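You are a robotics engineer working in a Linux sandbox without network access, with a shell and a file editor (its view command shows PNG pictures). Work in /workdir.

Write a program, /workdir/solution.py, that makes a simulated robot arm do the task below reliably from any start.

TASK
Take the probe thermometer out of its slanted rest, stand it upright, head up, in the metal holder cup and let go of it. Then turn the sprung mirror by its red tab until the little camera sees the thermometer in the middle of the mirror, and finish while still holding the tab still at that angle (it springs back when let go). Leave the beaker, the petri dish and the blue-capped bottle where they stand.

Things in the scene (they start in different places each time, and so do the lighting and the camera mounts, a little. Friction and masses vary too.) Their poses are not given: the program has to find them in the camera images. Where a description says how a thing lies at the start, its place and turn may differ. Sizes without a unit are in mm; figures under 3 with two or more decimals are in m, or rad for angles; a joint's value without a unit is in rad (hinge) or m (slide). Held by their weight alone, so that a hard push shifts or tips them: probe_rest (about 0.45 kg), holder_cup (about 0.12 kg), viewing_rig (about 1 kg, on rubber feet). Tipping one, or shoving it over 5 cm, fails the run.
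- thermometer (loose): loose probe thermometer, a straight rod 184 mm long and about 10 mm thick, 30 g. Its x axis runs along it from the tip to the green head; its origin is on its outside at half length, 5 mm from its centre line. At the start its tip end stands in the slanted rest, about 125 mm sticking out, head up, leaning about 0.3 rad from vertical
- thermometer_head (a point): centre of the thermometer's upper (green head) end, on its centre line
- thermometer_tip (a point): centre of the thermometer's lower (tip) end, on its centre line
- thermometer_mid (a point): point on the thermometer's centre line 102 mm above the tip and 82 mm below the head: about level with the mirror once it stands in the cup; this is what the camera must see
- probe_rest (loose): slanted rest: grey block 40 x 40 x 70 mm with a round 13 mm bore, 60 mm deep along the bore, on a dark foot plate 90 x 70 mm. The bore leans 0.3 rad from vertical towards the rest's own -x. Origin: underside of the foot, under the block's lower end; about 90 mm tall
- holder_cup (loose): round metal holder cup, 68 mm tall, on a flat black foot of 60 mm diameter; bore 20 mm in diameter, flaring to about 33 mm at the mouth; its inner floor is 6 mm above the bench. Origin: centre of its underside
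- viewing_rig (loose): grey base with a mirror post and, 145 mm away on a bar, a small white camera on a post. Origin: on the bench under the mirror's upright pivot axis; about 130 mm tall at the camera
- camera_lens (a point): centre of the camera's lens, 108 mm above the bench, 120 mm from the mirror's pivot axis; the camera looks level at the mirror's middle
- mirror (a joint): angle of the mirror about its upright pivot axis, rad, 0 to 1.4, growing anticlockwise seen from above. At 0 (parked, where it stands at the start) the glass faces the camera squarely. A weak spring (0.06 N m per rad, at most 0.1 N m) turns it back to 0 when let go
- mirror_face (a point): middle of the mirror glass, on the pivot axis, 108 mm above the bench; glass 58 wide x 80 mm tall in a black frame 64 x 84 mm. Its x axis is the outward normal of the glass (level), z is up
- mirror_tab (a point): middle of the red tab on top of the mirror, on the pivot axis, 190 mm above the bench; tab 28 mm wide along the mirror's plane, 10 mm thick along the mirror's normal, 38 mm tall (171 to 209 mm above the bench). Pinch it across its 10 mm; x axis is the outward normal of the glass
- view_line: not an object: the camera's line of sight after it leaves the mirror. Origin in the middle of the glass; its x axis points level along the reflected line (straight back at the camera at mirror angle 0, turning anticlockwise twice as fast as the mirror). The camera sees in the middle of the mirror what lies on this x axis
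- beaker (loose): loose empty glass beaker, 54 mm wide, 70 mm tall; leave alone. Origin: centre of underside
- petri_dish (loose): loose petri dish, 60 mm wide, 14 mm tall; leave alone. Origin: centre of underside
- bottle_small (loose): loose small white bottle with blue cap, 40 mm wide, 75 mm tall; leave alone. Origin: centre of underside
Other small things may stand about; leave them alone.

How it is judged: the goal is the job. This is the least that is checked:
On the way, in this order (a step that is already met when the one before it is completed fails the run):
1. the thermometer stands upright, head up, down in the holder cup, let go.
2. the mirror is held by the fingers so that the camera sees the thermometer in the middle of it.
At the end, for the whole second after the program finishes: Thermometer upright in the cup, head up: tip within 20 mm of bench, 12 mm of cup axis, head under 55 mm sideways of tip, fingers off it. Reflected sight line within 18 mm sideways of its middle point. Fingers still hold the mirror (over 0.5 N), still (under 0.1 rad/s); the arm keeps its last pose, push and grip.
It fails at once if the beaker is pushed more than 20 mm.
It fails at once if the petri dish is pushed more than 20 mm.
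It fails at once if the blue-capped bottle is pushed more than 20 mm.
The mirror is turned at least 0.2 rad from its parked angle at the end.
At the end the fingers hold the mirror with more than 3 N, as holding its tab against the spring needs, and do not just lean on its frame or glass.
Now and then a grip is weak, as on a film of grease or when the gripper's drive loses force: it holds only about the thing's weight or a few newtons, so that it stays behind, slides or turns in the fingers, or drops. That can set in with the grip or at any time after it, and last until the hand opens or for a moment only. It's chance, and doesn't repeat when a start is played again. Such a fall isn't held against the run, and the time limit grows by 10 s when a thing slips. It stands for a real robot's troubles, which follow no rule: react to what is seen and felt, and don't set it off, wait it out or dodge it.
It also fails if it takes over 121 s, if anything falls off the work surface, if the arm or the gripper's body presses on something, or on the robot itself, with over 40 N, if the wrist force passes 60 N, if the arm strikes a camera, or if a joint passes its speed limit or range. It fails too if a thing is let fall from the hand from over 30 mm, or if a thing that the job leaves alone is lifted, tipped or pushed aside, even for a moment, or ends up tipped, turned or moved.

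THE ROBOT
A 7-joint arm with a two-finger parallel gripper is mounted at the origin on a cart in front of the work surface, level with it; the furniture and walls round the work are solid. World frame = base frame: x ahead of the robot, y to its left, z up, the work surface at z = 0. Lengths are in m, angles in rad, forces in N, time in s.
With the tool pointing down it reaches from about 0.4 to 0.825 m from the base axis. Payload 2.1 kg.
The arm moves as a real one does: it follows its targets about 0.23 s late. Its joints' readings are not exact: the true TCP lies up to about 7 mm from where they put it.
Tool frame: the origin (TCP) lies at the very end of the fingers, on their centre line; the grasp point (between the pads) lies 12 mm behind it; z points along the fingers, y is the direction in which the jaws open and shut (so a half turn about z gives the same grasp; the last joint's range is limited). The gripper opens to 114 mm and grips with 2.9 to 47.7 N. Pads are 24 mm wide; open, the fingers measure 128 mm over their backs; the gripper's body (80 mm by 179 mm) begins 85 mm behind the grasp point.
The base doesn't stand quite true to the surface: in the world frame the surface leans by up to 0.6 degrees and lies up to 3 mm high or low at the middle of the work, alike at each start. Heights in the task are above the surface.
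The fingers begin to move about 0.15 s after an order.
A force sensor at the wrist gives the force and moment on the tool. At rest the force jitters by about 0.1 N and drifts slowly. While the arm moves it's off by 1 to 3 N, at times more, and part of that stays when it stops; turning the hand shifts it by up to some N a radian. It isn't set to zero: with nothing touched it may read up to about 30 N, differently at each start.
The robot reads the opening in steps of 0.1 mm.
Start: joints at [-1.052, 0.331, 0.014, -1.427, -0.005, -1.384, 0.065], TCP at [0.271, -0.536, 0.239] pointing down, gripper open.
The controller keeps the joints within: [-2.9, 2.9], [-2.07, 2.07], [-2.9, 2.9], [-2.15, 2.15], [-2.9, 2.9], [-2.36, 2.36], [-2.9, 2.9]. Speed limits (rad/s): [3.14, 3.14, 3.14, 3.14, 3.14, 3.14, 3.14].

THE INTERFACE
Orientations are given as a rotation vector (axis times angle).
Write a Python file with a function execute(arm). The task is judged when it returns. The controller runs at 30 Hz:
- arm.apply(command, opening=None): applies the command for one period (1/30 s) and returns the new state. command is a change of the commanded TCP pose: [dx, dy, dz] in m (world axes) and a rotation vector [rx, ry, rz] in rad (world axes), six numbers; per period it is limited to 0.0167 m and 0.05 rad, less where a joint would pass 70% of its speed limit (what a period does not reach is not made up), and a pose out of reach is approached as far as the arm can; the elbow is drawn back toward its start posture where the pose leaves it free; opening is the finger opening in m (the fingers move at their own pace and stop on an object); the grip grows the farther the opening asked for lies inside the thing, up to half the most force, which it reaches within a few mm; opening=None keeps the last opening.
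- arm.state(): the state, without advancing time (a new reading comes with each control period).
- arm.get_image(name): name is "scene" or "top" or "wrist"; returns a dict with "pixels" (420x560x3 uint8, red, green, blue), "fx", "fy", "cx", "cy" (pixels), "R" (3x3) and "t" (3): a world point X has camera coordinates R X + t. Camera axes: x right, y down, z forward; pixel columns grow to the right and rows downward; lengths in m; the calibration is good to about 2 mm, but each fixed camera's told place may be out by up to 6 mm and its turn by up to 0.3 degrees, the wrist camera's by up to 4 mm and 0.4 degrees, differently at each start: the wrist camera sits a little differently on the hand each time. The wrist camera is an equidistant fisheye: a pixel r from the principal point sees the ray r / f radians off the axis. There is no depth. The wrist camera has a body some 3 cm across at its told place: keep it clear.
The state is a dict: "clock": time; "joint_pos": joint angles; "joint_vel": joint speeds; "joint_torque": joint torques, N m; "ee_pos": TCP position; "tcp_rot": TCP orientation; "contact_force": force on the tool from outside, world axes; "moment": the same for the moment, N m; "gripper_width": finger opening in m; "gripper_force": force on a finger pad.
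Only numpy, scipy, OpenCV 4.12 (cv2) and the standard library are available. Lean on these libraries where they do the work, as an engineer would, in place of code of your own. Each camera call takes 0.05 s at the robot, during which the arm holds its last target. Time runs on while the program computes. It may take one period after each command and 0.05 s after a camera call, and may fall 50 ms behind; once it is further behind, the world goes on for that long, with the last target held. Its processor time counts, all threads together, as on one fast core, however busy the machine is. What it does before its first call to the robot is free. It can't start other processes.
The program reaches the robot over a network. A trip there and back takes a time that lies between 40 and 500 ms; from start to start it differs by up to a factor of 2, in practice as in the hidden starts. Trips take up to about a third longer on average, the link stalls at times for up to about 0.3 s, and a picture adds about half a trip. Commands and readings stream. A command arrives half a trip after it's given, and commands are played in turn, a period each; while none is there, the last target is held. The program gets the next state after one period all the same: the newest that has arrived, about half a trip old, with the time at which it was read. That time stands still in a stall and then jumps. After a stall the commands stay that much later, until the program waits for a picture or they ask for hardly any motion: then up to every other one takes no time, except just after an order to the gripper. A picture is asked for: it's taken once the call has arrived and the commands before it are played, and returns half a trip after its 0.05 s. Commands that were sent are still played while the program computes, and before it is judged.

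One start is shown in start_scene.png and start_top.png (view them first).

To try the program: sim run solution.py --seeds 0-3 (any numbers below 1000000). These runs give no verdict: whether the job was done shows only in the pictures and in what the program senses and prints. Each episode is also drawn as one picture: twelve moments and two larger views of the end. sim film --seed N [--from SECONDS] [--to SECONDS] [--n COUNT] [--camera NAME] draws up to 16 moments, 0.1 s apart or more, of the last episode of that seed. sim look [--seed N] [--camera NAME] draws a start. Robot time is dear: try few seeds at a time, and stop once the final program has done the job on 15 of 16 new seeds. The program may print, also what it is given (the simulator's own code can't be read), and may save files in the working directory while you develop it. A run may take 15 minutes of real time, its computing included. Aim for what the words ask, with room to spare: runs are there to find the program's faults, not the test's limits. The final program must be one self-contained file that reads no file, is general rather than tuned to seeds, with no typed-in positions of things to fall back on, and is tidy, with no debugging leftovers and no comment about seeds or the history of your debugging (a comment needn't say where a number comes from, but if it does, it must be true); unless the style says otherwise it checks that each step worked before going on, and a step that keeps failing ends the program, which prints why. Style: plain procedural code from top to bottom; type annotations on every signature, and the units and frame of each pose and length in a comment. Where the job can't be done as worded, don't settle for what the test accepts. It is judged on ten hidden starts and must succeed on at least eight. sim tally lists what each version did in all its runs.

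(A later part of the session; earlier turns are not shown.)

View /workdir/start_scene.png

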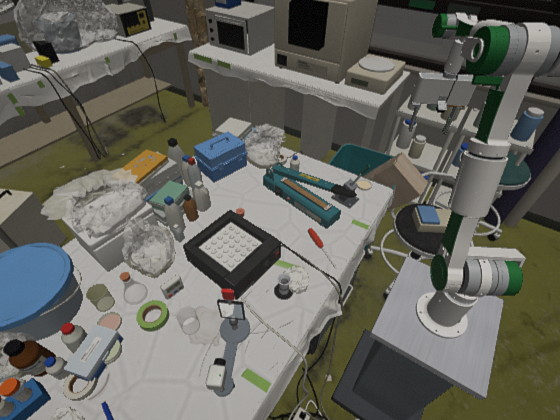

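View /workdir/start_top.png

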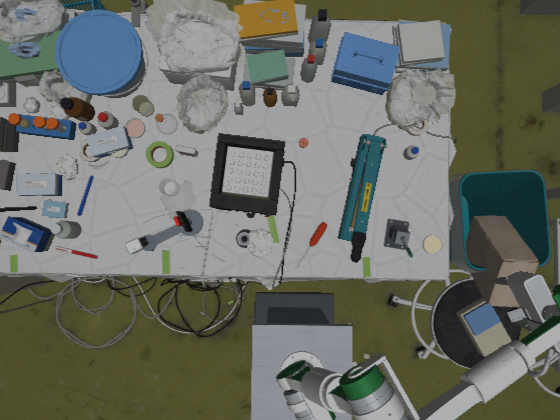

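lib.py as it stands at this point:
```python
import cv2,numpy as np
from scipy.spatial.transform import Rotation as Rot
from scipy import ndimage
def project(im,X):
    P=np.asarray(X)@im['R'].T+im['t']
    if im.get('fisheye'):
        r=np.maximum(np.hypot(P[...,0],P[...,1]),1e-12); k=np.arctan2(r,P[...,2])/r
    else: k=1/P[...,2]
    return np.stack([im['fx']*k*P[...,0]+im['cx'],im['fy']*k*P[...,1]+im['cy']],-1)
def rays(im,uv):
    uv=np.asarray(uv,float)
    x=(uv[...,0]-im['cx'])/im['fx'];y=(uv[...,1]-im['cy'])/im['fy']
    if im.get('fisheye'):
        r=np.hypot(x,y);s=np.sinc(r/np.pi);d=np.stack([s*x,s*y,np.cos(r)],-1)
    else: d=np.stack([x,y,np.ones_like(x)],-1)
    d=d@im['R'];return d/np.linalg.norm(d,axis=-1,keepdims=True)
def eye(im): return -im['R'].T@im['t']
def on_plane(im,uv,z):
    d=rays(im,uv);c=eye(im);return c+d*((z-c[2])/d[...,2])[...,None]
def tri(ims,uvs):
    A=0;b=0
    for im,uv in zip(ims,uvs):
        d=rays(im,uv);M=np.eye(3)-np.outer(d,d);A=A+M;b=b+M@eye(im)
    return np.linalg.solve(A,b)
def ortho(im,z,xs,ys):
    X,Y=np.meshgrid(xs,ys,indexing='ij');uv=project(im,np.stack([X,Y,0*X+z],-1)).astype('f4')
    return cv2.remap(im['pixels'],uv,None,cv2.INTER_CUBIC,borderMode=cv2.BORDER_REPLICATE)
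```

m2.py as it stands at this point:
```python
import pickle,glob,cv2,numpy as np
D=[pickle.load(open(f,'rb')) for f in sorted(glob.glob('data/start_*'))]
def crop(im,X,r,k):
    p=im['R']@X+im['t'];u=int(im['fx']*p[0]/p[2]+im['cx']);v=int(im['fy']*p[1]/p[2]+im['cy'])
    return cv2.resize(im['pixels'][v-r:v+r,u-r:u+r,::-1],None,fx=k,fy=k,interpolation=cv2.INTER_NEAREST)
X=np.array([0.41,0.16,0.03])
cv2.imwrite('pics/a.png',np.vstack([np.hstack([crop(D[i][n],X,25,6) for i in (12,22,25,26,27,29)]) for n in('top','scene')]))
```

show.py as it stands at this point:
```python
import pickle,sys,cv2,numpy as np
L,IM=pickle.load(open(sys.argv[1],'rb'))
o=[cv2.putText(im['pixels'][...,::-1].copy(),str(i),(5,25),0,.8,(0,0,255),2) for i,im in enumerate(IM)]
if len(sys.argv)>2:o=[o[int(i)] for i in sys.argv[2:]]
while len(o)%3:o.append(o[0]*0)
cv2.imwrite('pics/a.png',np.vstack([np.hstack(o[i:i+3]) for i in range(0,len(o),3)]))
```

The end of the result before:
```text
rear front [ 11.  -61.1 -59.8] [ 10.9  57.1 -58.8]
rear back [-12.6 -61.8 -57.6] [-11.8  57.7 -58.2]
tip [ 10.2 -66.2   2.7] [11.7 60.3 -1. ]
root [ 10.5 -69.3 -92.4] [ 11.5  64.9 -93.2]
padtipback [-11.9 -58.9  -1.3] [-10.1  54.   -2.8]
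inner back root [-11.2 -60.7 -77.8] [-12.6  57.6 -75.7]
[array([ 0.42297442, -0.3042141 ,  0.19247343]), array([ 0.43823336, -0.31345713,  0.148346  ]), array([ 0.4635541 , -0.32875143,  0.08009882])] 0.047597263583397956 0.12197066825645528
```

```bash
cd /workdir; cat > vis.py <<'E'
from typing import Any, Callable
import cv2
import numpy as np
from scipy import ndimage
from scipy.optimize import least_squares
from scipy.spatial.transform import Rotation
Array = np.ndarray
View = dict[str, Any]
Part = tuple[Array, str]
from lib import project,rays,eye,on_plane,tri

def unit(v): return v/np.linalg.norm(v,axis=-1,keepdims=True)
def prepare(view):
    rgb=view['pixels'].astype(np.float32)
    r,g,b=cv2.split(rgb)
    hsv=cv2.cvtColor(view['pixels'],cv2.COLOR_RGB2HSV)
    green=cv2.inRange(hsv,(64,110,15),(83,255,255))>0
    red=(r>1.7*g)&(r>1.7*b)&(r>30)&(abs(g-b)<0.15*r)
    view['any']=np.sqrt(rgb/255); view['green']=green.astype('f4'); view['red']=red.astype('f4')
    view.setdefault('hidden',np.zeros(r.shape,np.uint8))
    return view

def outline(view, verts):
    if len(verts)==2: ring=np.array([0,1])
    else:
        cam=verts@view['R'].T+view['t']
        ring=cv2.convexHull((1000*cam[:,:2]/cam[:,2:]).astype('f4'),returnPoints=False).ravel()
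        ring=np.append(ring,ring[0])
    along=np.r_[0,np.cumsum(np.linalg.norm(np.diff(project(view,verts[ring]),axis=0),axis=1))]
    n=int(np.clip(along[-1]/2,2,60))
    place=np.interp((np.arange(n)+.5)/n*along[-1],along,np.arange(len(ring)))
    k=place.astype(int);f=(place-k)[:,None];I=np.eye(len(verts))
    W=(1-f)*I[ring[k]]+f*I[ring[k+1]]
    uv=project(view,W@verts)
    tan=project(view,W@verts+1e-4*unit(verts[ring[k+1]]-verts[ring[k]]))-uv
    nor=unit(tan[:,::-1]*[1,-1])
    nor*=np.where(np.sum(nor*(uv-uv.mean(0)),1)<0,-1,1)[:,None] if len(verts)>2 else 1
    return W,uv,nor

def match(view,uv,nor,kind,reach):
    steps=np.arange(-reach-1.5,reach+1.6,.5)
    grid=(uv[:,None]+steps[:,None]*nor[:,None]).astype('f4')
    prof=cv2.remap(view[kind],grid,None,cv2.INTER_LINEAR,borderMode=cv2.BORDER_REPLICATE)
    slope=-2*ndimage.gaussian_filter1d(prof,1.2,axis=1,order=1)
    if kind=='any': slope=np.linalg.norm(slope,axis=2)
    peak=(slope>=np.roll(slope,1,1))&(slope>np.roll(slope,-1,1))&(abs(steps)<=reach)
    k=np.argmax(peak*np.sqrt(np.maximum(slope,0))*np.exp(-.5*(steps/reach)**2),1).clip(1,len(steps)-2)
    i=np.arange(len(uv));a,b,c=slope[i,k-1],slope[i,k],slope[i,k+1]
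    off=steps[k]+.25*(a-c)/np.minimum(a-2*b+c,-1e-9)
    seen=cv2.remap(view['hidden'],uv[None].astype('f4'),None,cv2.INTER_NEAREST,borderValue=1)[0]==0
    found=seen&peak[i,k]&(b>(0.02 if kind=='any' else .2))
    return off,found,seen

def fit(views,model,start,spread,reaches=(6,4,2.5,2)):
    start=np.array(start,float);spread=np.array(spread,float);x=np.zeros(len(start))
    for reach in reaches:
        parts=model(start+x*spread);ends=np.cumsum([0]+[len(v) for v,_ in parts]);M=[];nseen=0
        for view in views:
            rows=[]
            for n,(verts,kind) in enumerate(parts):
                W,uv,nor=outline(view,verts);off,ok,seen=match(view,uv,nor,kind,reach);nseen+=seen.sum()
                W=np.pad(W,((0,0),(ends[n],ends[-1]-ends[n+1])))
                rows.append((W[ok],nor[ok],(np.sum(uv*nor,1)+off)[ok]))
            M.append([np.concatenate(c) for c in zip(*rows)])
        def miss(x):
            V=np.vstack([v for v,_ in model(start+x*spread)])
            return np.concatenate([np.sum(project(v,W@V)*nor,1)-d for v,(W,nor,d) in zip(views,M)])
        sc=reach/4
        def res(x):
            r=miss(x);return np.r_[np.sign(r)*sc*np.sqrt(np.log1p((r/sc)**2)),x]
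        x=least_squares(res,x,diff_step=None,max_nfev=8,ftol=1e-3,xtol=1e-3).x
    r=miss(x)
    return start+x*spread,np.sum(abs(r)<1)/max(nseen,1)

def draw(view,parts,k=4,box=None):
    im=cv2.resize(view['pixels'][...,::-1],None,fx=k,fy=k,interpolation=cv2.INTER_NEAREST);A=[]
    for v,kind in parts:
        W,uv,nor=outline(view,v);A.append(uv)
        for p in uv: cv2.circle(im,tuple(((p+.5)*k).astype(int).tolist()),1,(255,0,255),-1)
    if box:
        A=np.vstack(A);c=(A.max(0)+A.min(0))/2*k
        im=cv2.getRectSubPix(im,box,tuple(c.tolist()))
    return im
def ring(c,r,axis=(0,0,1.),n=24):
    axis=np.array(axis,float);a=unit(np.cross(axis,[0.3,1,0.01]));b=np.cross(axis,a);t=np.linspace(0,2*np.pi,n,endpoint=False)[:,None]
    return np.array(c)+r*(np.cos(t)*a+np.sin(t)*b)
E
cat > hand.py <<'E'
import pickle,glob,time
from vis import *
D=[pickle.load(open(f,'rb')) for f in sorted(glob.glob('data/start_*'))]
Rc=Rotation.from_rotvec([0.1973,0.1981,-1.5618]).as_matrix();c=np.array([.075,-.006,-.178])
def edges(g,w=.113574):
    y1,y2,y3,y4,y5,Lp,zt,xb,xf,xp,zf,y6=g;E=[]
    for s in(-1,1):
        for a,b in [((11.5,y1,-6),(11.5,y2,-86)),((-12,y6,-63),(-12,y6,-73)),((-12,y4,-5),(-12,y4,-54)),((-10,y3,-Lp),(10,y3,-Lp)),((-10,y5,zt),(8,y5,zt)),((xp,.5,-Lp),(xp,2.5,-Lp)),((xf,3.5,0),(xf,5.5,0)),((zf,.5,-Lp),(zf,2.5,-Lp))]:
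            e=np.array([a,b])/1000;e[:,1]=s*(e[:,1]+w/2);E.append(e)
    E.append(np.array([[xb,-40,-120],[xb,40,-120]])/1000)
    return E
def moved(E,p):
    R=Rotation.from_rotvec(p[3:]).as_matrix();return [((e-c)@R.T+c+p[:3],'any') for e in E]
g=np.array([6.7,10,2.8,0,0,58.5,-2,26,11.5,11.5,-12,2.8])
V=[prepare(dict(d['wrist'],fisheye=True,R=Rc,t=-Rc@c)) for d in D]
P=np.zeros((32,6))
for it in range(4):
    Q=[]
    for i,v in enumerate(V):
        E=edges(g)
        if it==0:E=E[:-1]
        P[i],q=fit([v],lambda p:moved(E,p),np.zeros(6),[.002]*3+[.004]*3,(10,7,4,3,2));Q.append(q)
    print(np.round(Q,2),P.mean(0).round(4),P.std(0).round(4))
    m=P.mean(0);VV=[]
    for v,p in zip(V,P):
        p=p-m;R=Rotation.from_rotvec(p[3:]).as_matrix();VV.append(dict(v,R=Rc@R,t=Rc@(p[:3]-R@c)))
    g,q=fit(VV,lambda g:[(e,'any') for e in edges(g)],g,[2]*12,(12,4,2) if it==0 else (3,2));print(g.round(2).tolist(),q)
print((P*1000).round(1))
cv2.imwrite('pics/a.png',np.vstack([draw(VV[i],[(e,'any') for e in edges(g)])[920:1520,240:2000] for i in (0,5,9)]))
E
python3 hand.py
```

View /workdir/pics/a.png

```text
[0.93 0.82 0.85 0.83 0.82 0.92 0.93 0.94 0.93 0.91 0.8  0.91 0.77 0.81
 0.84 0.88 0.83 0.85 0.85 0.9  0.79 0.88 0.9  0.78 0.63 0.77 0.94 0.91
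 0.88 0.86 0.9  0.6 ] [ 0.0006 -0.0004  0.0005 -0.0022  0.0004 -0.0021] [0.0015 0.0011 0.0016 0.0034 0.0021 0.0059]
[7.25, 10.73, 5.68, 1.15, -4.55, 51.46, -16.68, 26.78, 12.34, 7.62, -14.48, 3.25] 0.6940366508049003
[0.9  0.82 0.84 0.82 0.83 0.9  0.91 0.91 0.89 0.83 0.82 0.91 0.81 0.82
 0.82 0.88 0.88 0.82 0.7  0.91 0.79 0.88 0.9  0.83 0.63 0.9  0.83 0.9
 0.89 0.84 0.91 0.64] [ 0.0003  0.     -0.0006 -0.0011 -0.0018 -0.0007] [0.0016 0.0012 0.0017 0.0026 0.0037 0.0031]
[7.28, 10.67, 7.94, 1.21, -4.66, 46.85, -16.13, 26.36, 12.21, 4.84, -17.89, 3.21] 0.8060125939467804
[0.83 0.86 0.86 0.86 0.88 0.82 0.78 0.81 0.83 0.79 0.86 0.82 0.85 0.87
 0.86 0.8  0.85 0.84 0.69 0.81 0.83 0.84 0.82 0.84 0.63 0.82 0.85 0.83
 0.85 0.84 0.83 0.66] [ 0.0001 -0.0002 -0.0001 -0.0005 -0.0005 -0.0023] [0.0016 0.0012 0.0018 0.0028 0.0034 0.0024]
[7.26, 10.68, 9.46, 1.23, -4.21, 43.54, -14.63, 26.31, 12.18, 3.24, -19.07, 3.21] 0.8170321264660887
[0.81 0.88 0.85 0.85 0.88 0.85 0.82 0.82 0.82 0.83 0.87 0.84 0.85 0.87
 0.86 0.81 0.87 0.86 0.68 0.83 0.83 0.86 0.85 0.85 0.58 0.83 0.88 0.85
 0.82 0.86 0.87 0.6 ] [ 0.0001 -0.0001 -0.     -0.0003 -0.0006 -0.0021] [0.0015 0.0013 0.0018 0.0027 0.0027 0.0023]
[7.22, 10.69, 10.33, 1.25, -4.17, 41.66, -14.54, 26.31, 12.16, 2.68, -19.51, 3.22] 0.8178294573643411
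[[-0.6 -2.4 -0.1  1.7 -2.4 -2.8]
 [-2.2  0.2  1.  -3.2 -0.9 -0.9]
 [-1.3  1.6 -0.6  3.9 -2.  -5.1]
 [ 1.1  0.3 -1.2  1.7 -2.3 -3.8]
 [ 0.8  1.3 -2.4  1.1 -2.9 -4.4]
 [ 3.3  1.   1.6 -1.3  1.8  0.2]
 [ 1.8  0.3  3.2  1.7 -2.  -4.6]
 [ 1.1 -1.2 -0.5 -0.4 -3.9 -5. ]
 [-1.2 -2.1  2.1  2.9 -3.1 -2.8]
 [-2.2  0.8  1.8 -4.  -2.  -1.3]
 [ 0.3  1.5 -1.  -1.2  2.9 -2.8]
 [-0.1 -1.5 -0.4 -3.  -1.7  1. ]
 [ 2.1 -0.1 -2.2  1.3 -1.6 -2.2]
 [ 0.2  1.7 -1.7 -3.3  2.3 -1.6]
 [-1.2  1.2 -0.4  1.9  0.7 -2.6]
 [ 1.8 -3.2 -1.9  1.6 -4.5 -0.9]
 [-1.2 -0.7 -1.6 -1.7 -1.6 -0.2]
 [ 2.9 -0.9 -2.4 -3.6  0.6  1.1]
 [-1.2  0.5 -1.1 -0.4 -4.3 -1.7]
 [-0.6 -1.8 -0.  -0.2  2.2  1.8]
 [ 1.1  0.2 -1.1  1.9 -2.5 -4.2]
 [ 1.8 -0.2 -0.9 -2.8  1.  -2.8]
 [-1.   0.4  1.4 -0.3  1.9 -4.6]
 [ 0.2  0.2 -2.6 -2.4 -3.7 -1.1]
 [ 1.4  0.4  4.4  0.5 -2.2 -4.3]
 [-1.1 -1.9 -0.2  3.8 -0.2 -2.7]
 [-2.  -0.5 -0.4  1.5 -3.2 -0.3]
 [ 0.5  2.   1.4 -3.7  2.7 -2.8]
 [ 2.1 -1.5  1.  -1.8  2.9  0.9]
 [-1.4  0.4 -1.5  2.1 -0.6 -6.9]
 [-2.   0.4  1.7  2.9  3.2 -3.4]
 [-1.1 -0.3  3.7 -8.3  7.4  3.6]]
```

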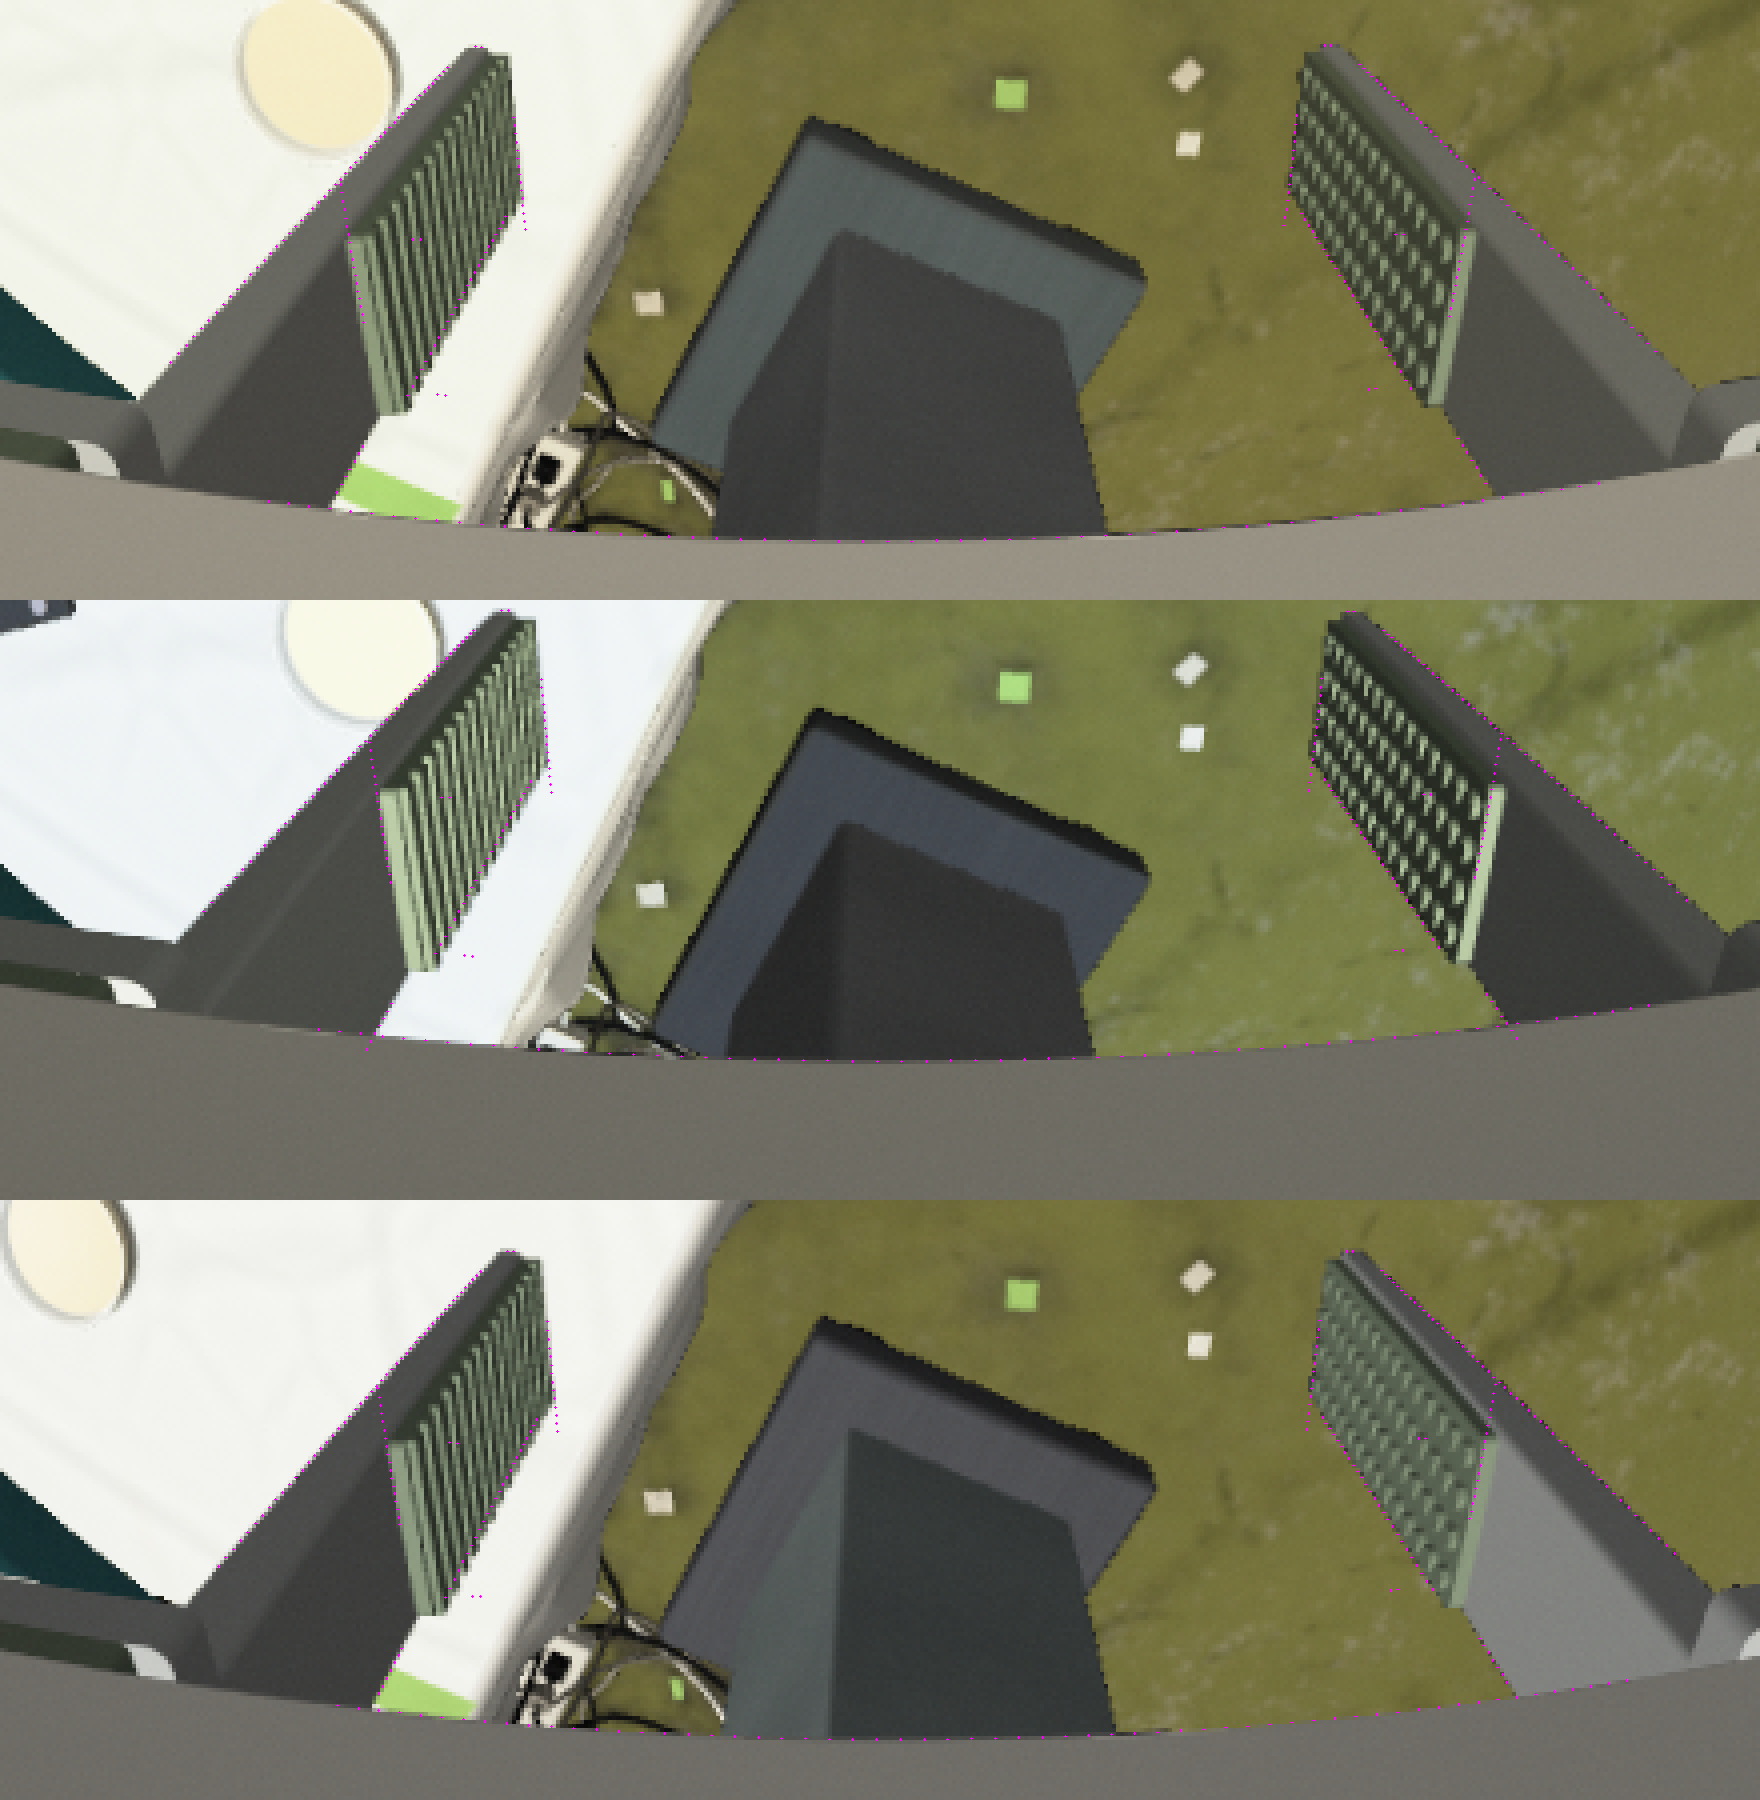

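```bash
cd /workdir; cat >> vis.py <<'E'
def grid(*axes): return np.stack(np.meshgrid(*axes,indexing='ij'),-1).reshape(-1,len(axes))
def best_shift(views,parts,shifts):
    score=np.zeros(len(shifts))
    for view in views:
        for verts,kind in parts:
            W,uv,nor=outline(view,verts)
            at=project(view,W@verts+shifts[:,None])
            step=cv2.remap(view[kind],(at-1.2*nor).astype('f4'),None,cv2.INTER_LINEAR)-cv2.remap(view[kind],(at+1.2*nor).astype('f4'),None,cv2.INTER_LINEAR)
            if kind=='any': step=np.minimum(np.linalg.norm(step,axis=2)/0.15,1)
            score+=np.sum(step*(1-cv2.remap(view['hidden'],at.astype('f4'),None,cv2.INTER_NEAREST,borderValue=1)),1)
    return shifts[np.argmax(score)]
E
cat > hand.py <<'E'
import pickle,glob,time
from vis import *
D=[pickle.load(open(f,'rb')) for f in sorted(glob.glob('data/start_*'))]
Rc=Rotation.from_rotvec([0.1973,0.1981,-1.5618]).as_matrix();c=np.array([.075,-.006,-.178])
def edges(g,w=.113574):
    y1,y2,y4,y5,xb,xf,y6,y3=g;E=[]
    for s in(-1,1):
        for a,b in [((12,y1,-4),(12,y2,-86)),((-12,y6,-61),(-12,y6,-70)),((-12,y4,-5),(-12,y4,-54)),((-10,y5,-2),(9,y5,-2)),((xf,3.5,0),(xf,5.5,0)),((-10,y3,-58.5),(10,y3,-58.5))]:
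            e=np.array([a,b])/1000;e[:,1]=s*(e[:,1]+w/2);E.append(e)
    x=75-(75-xb)*(178+ZB)/58
    E.append(np.array([[x,-40,ZB],[x,40,ZB]])/1000)
    return E
def moved(E,p):
    R=Rotation.from_rotvec(p[3:]).as_matrix();return [((e-c)@R.T+c+p[:3],'any') for e in E]
V=[prepare(dict(d['wrist'],fisheye=True,R=Rc,t=-Rc@c)) for d in D]
P=np.zeros((32,6));a=np.linspace(-.004,.004,11);S=grid(a,a,a);S=S[np.linalg.norm(S,axis=1)<.005]
for ZB in(-100,-120,-136,-145):
  g=np.array([7.2,10.7,1.0,0.3,26.3,12.2,3.2,3.2])
  for it in range(3):
    Q=[];t=time.time()
    for i,v in enumerate(V):
        E=edges(g)
        s=best_shift([v],moved(E,np.zeros(6)),S)
        P[i],q=fit([v],lambda p:moved(E,p),np.r_[s,0,0,0],[.002]*3+[.003]*3,(3,2,2));Q.append(q)
    t=time.time()-t;m=P.mean(0);VV=[]
    for v,p in zip(V,P):
        p=p-m;R=Rotation.from_rotvec(p[3:]).as_matrix();VV.append(dict(v,R=Rc@R,t=Rc@(p[:3]-R@c)))
    g,q=fit(VV,lambda g:[(e,'any') for e in edges(g)],g,[2]*8,(3,2))
  print(ZB,g.round(2).tolist(),q,t/32);print(np.round(Q,2),P.mean(0).round(4),P.std(0).round(4),np.linalg.norm(P[:,:3],axis=1).max(),np.linalg.norm(P[:,3:],axis=1).max())
  np.save('P%d.npy'%-ZB,P)
E
python3 hand.py
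```

```text
-100 [6.76, 10.35, 1.33, -0.4, 26.27, 12.25, 3.36, 3.05] 0.9066168068972681 0.05025456100702286
[0.94 0.95 0.94 0.94 0.94 0.81 0.84 0.93 0.95 0.91 0.93 0.93 0.91 0.95
 0.91 0.93 0.93 0.94 0.95 0.95 0.9  0.93 0.97 0.92 0.87 0.94 0.94 0.95
 0.93 0.88 0.95 0.95] [ 0.0001  0.     -0.     -0.0005 -0.0006 -0.0006] [0.002  0.0015 0.0021 0.0021 0.003  0.0018] 0.005995057130599318 0.00744037168724304
-120 [6.76, 10.35, 1.35, -0.39, 26.26, 12.23, 3.36, 3.1] 0.9209761163032191 0.04994411766529083
[0.94 0.95 0.94 0.93 0.94 0.94 0.94 0.93 0.94 0.91 0.93 0.95 0.9  0.94
 0.94 0.93 0.94 0.94 0.95 0.95 0.89 0.94 0.96 0.92 0.93 0.93 0.95 0.94
 0.93 0.94 0.95 0.94] [ 0.0001  0.     -0.     -0.0004 -0.0004 -0.0007] [0.0017 0.0015 0.0015 0.0022 0.0024 0.0022] 0.004512376154252344 0.005970340248760893
-136 [6.76, 10.37, 1.34, -0.38, 26.26, 12.23, 3.36, 3.11] 0.9151961801951422 0.04905945062637329
[0.94 0.95 0.95 0.93 0.95 0.88 0.92 0.93 0.94 0.93 0.92 0.95 0.9  0.95
 0.94 0.94 0.94 0.94 0.96 0.95 0.89 0.94 0.97 0.92 0.86 0.92 0.95 0.93
 0.93 0.95 0.94 0.93] [ 0.0001  0.0001 -0.     -0.0003 -0.0005 -0.0007] [0.0014 0.0015 0.0013 0.0023 0.0043 0.0022] 0.00397667100018902 0.009138099865223296
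-145 [6.76, 10.38, 1.33, -0.37, 26.61, 12.23, 3.36, 3.13] 0.8997498957899125 0.049413666129112244
[0.95 0.94 0.95 0.93 0.95 0.82 0.85 0.93 0.94 0.92 0.92 0.94 0.9  0.94
 0.94 0.94 0.94 0.94 0.96 0.95 0.89 0.94 0.95 0.91 0.79 0.92 0.95 0.94
 0.84 0.95 0.95 0.92] [ 0.0001  0.0001 -0.     -0.0003 -0.0005 -0.0008] [0.0016 0.0016 0.0014 0.0023 0.0044 0.0022] 0.0053381881637497314 0.009075532683006482
```

```bash
cd /workdir; cat > dims.py <<'E'
import pickle,glob,time
from vis import *
L,IM=pickle.load(open('data/ex1.pkl','rb'))
Rc=Rotation.from_rotvec([0.1973,0.1981,-1.5618]).as_matrix();c=np.array([.075,-.006,-.178])
p=np.load('P120.npy')[25];dR=Rc@Rotation.from_rotvec(p[3:]).as_matrix()@Rc.T;dt=Rc@p[:3]
V=[prepare(dict(v,R=dR@v['R'],t=dR@v['t']+dt)) if v['fisheye'] else prepare(v) for v in IM]
def rod(p):
    h=p[:3];d=unit(np.array([p[3],p[4],-1]));Lh,r1,r2=p[5:]
    return [(np.vstack([ring(h,r1,d),ring(h+Lh*d,r1,d)]),'green'),(np.vstack([ring(h+Lh*d,r2,d),ring(h+.12*d,r2,d)]),'any')]
vs=[V[i] for i in (4,5,6,8)]
x=[.423,-.302,.193,.36,-.22,.047,.005,.004]
x,q=fit(vs,rod,x,[.01]*3+[.1]*2+[.01,.002,.002]);print(x.round(4),q)
for pair in((4,5,6),(5,6),(4,8)):print(fit([V[i] for i in pair],rod,x,[.01]*3+[.1]*2+[1e-5]*3)[0].round(4))
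out=[draw(v,rod(x),4,(440,560)) for v in vs]
def cup(p):
    return [(ring(p[:3],p[3]),'any'),(ring(p[:3],p[4]),'any'),(ring(p[:3]-[0,0,p[6]],p[5]),'any')]
vs=[V[i] for i in (9,10,11,13)]
x=np.array([.412,.152,.068,.0195,.0165,.01,.02]);a=np.arange(-.012,.012,.001)
x[:3]+=best_shift(vs[1:3],cup(x),grid(a,a,a[::2]));x,q=fit(vs[1:3],cup,x,[.005]*3+[.002]*3+[.01]);print(x.round(4),q)
out+=[draw(v,cup(x),4,(440,560)) for v in vs]
def box(a,b,z0,z1,x0=0): return grid([x0-a,x0+a],[-b,b],[z0,z1])
def rig(p):
    R=Rotation.from_euler('z',p[3]).as_matrix();r1,r2,hw,zb,zd,fx,ta,tb,tz,L=p[4:]
    P=[(ring([0,0,zd],r1),'any'),(ring([L,0,zd],r2),'any')]+[(np.array([[.05,s*hw,zb],[.115,s*hw,zb]]),'any') for s in(-1,1)]+[(box(ta,tb,.171,tz),'red')]
    return [(v@R.T+p[:3],k) for v,k in P]
vs=[V[i] for i in (12,13,14,17)]
x=np.array([.537,.406,0,2.08,.045,.025,.016,.008,.012,0,.005,.014,.209,.145])
g=lambda p,u,v,o:(np.array(p)-o)/4+[u-70,v-70]-.5
A=on_plane(V[14],g((882,797),270,190,(560,560)),.01);B=on_plane(V[14],g((1455,820),160,150,(1120,560)),.01);x[:2]=A[:2];x[3]=np.arctan2(*(B-A)[1::-1])
x,q=fit(vs,rig,x,[.005]*3+[.05]+[.005]*5+[.002]*3+[1e-5]*2,(8,6,4,2,2));print(x.round(4),q)
for v in vs: print(fit([v],rig,x,[.005]*3+[.05]+[1e-6]*10)[0][:4].round(4))
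out2=[draw(v,rig(x),3,(880,700)) for v in vs]
cv2.imwrite('pics/a.png',np.vstack([np.hstack(out[:4]),np.hstack(out[4:])]))
cv2.imwrite('pics/b.png',np.vstack([np.hstack(out2[:2]),np.hstack(out2[2:])]))
E
python3 dims.py
```

View /workdir/pics/a.png

View /workdir/pics/b.png

```text
[ 0.422  -0.3061  0.192   0.333  -0.2098  0.0479  0.0045  0.0042] 0.8706697459584296
[ 0.4221 -0.3061  0.1921  0.3345 -0.213   0.0479  0.0045  0.0042]
[ 0.4222 -0.306   0.1922  0.333  -0.2124  0.0479  0.0045  0.0042]
[ 0.4215 -0.3059  0.1912  0.3396 -0.2106  0.0479  0.0045  0.0042]
[0.4157 0.1573 0.0715 0.0187 0.0186 0.008  0.034 ] 0.6525096525096525
[ 5.4020e-01  4.1170e-01  9.0000e-04  2.0363e+00  4.2800e-02  2.6200e-02
  1.5600e-02  8.0000e-04  7.4000e-03 -0.0000e+00  4.3000e-03  1.3300e-02
  2.0900e-01  1.4500e-01] 0.7454954954954955
[0.5407 0.4124 0.0047 2.0371]
[5.4060e-01 4.1170e-01 1.0000e-03 2.0356e+00]
[0.5409 0.4128 0.0056 2.042 ]
[0.5392 0.412  0.0037 2.0389]
```

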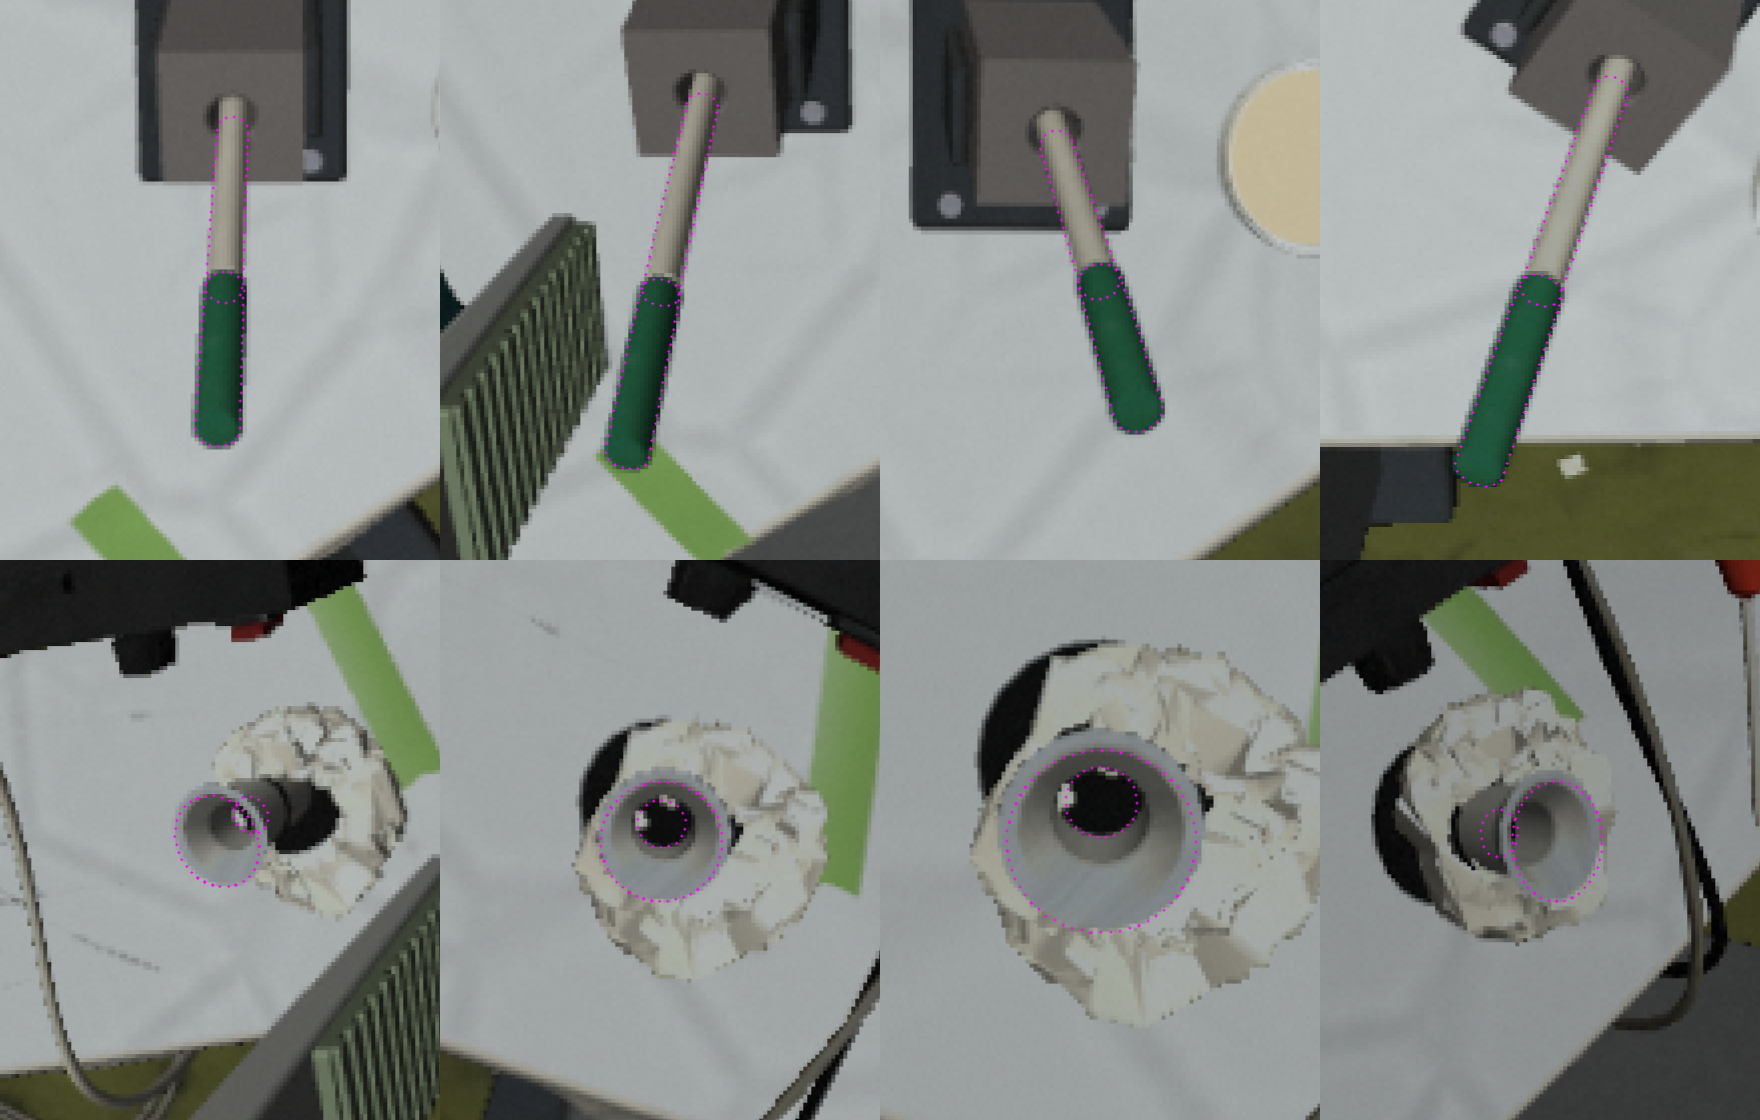

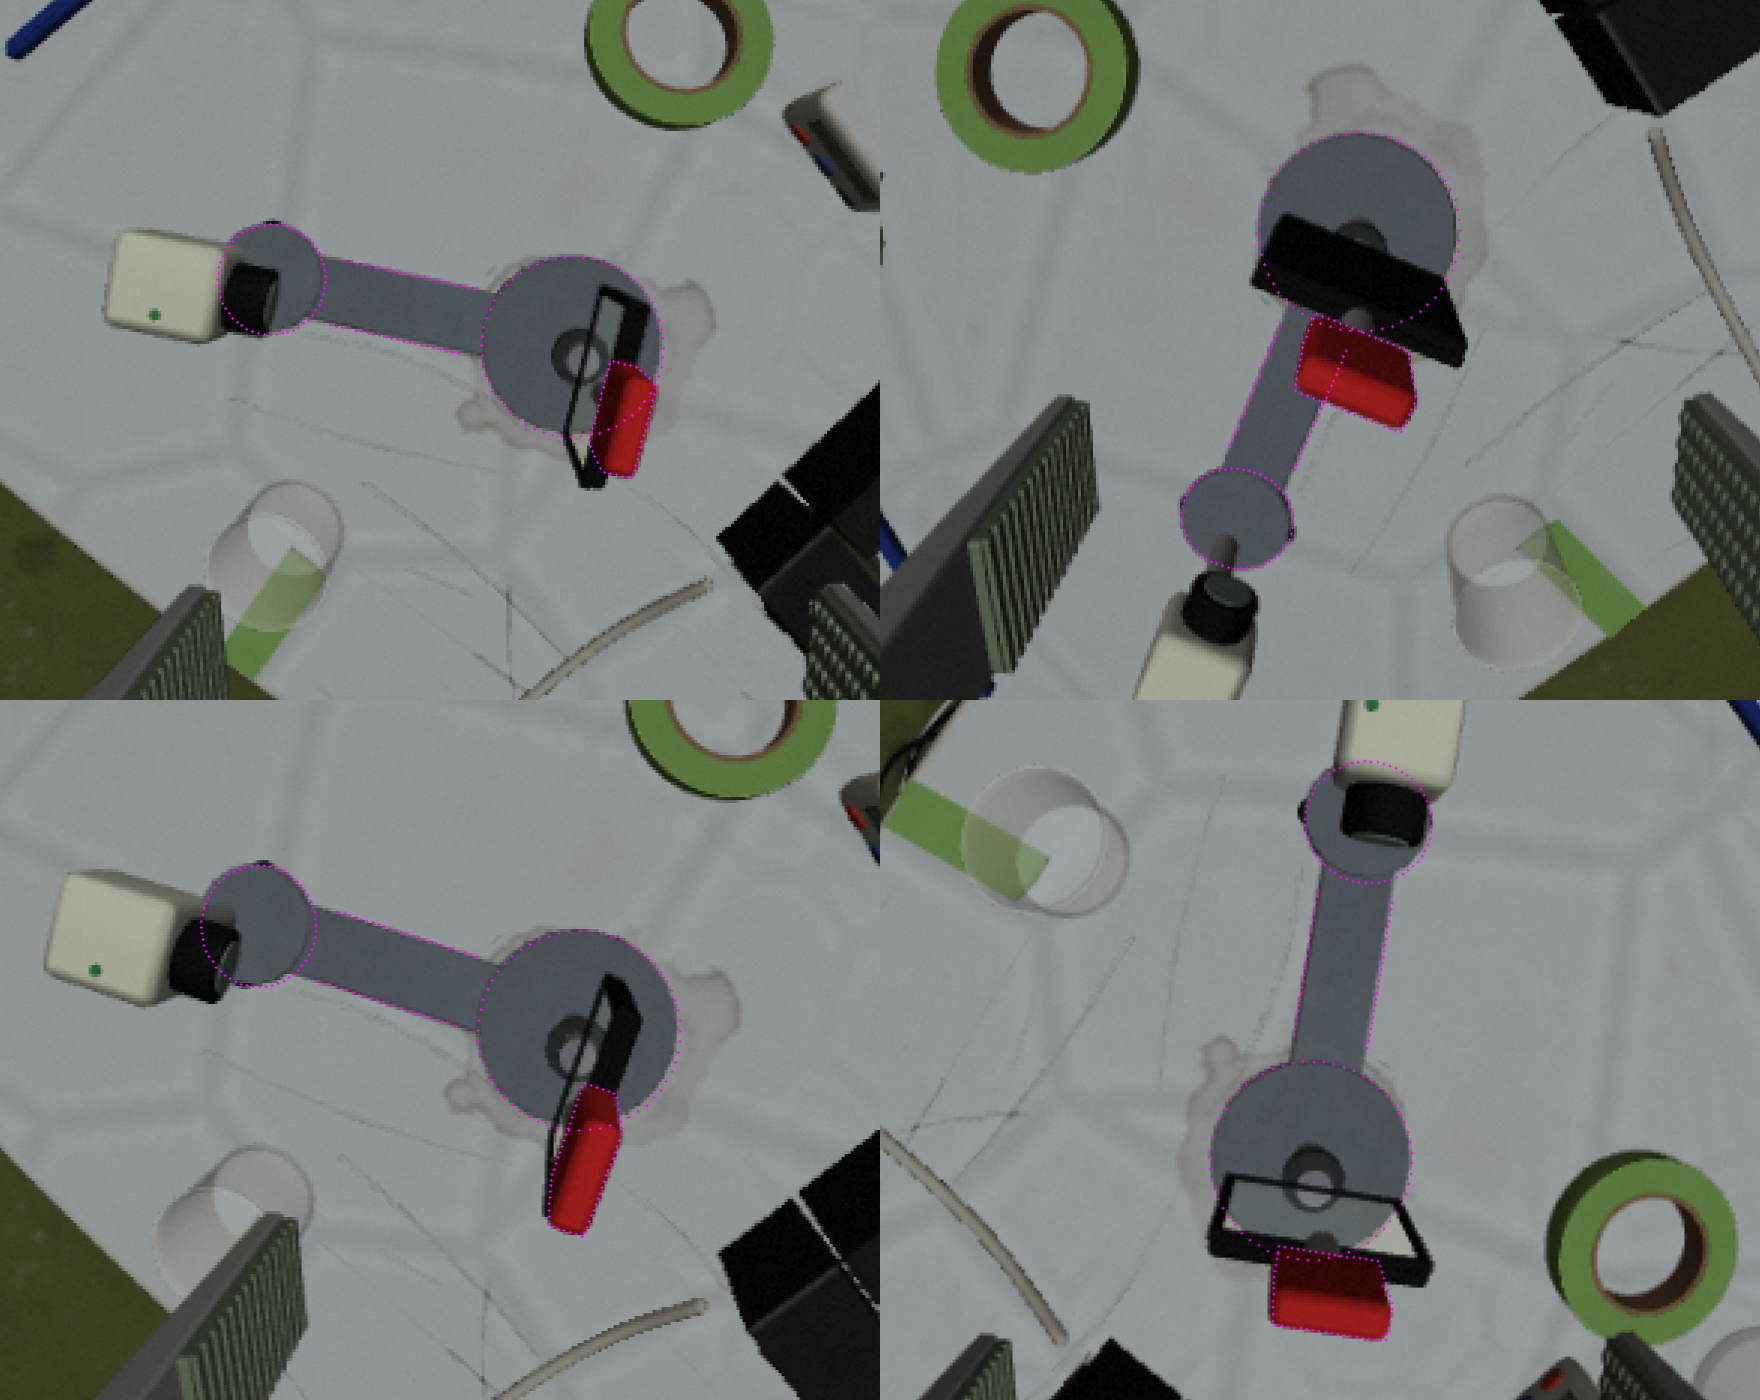

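```bash
cd /workdir; cat > dims2.py <<'E'
exec(open('dims.py').read().split('def rod')[0])
def cup(p):
    return [(ring(p[:3],p[3]),'any'),(ring(p[:3],p[4]),'any'),(ring(p[:3]-[0,0,p[6]],p[5]),'any')]
vs=[V[i] for i in (9,10,11,13)]
x=np.array([.415,.157,.071,.0203,.0168,.01,.02])
x,q=fit(vs,cup,x,[.005]*3+[.002]*3+[.01],(2,2,1.5));print(x.round(4),q)
cv2.imwrite('pics/a.png',np.hstack([draw(v,cup(x),6,(440,440)) for v in vs]))
print('handle',tri([V[6],V[7],V[8]],[(208,350),(66,314),(72,256)]), 'plate corner',tri([V[10],V[11]],[(198,68),(150,33)]))
E
python3 dims2.py
```

View /workdir/pics/a.png

```text
[0.4151 0.1569 0.0687 0.0189 0.0187 0.0103 0.0196] 0.7333333333333333
handle [ 0.36825819 -0.13212037  0.17715732] plate corner [0.51621237 0.29042126 0.09966241]
```

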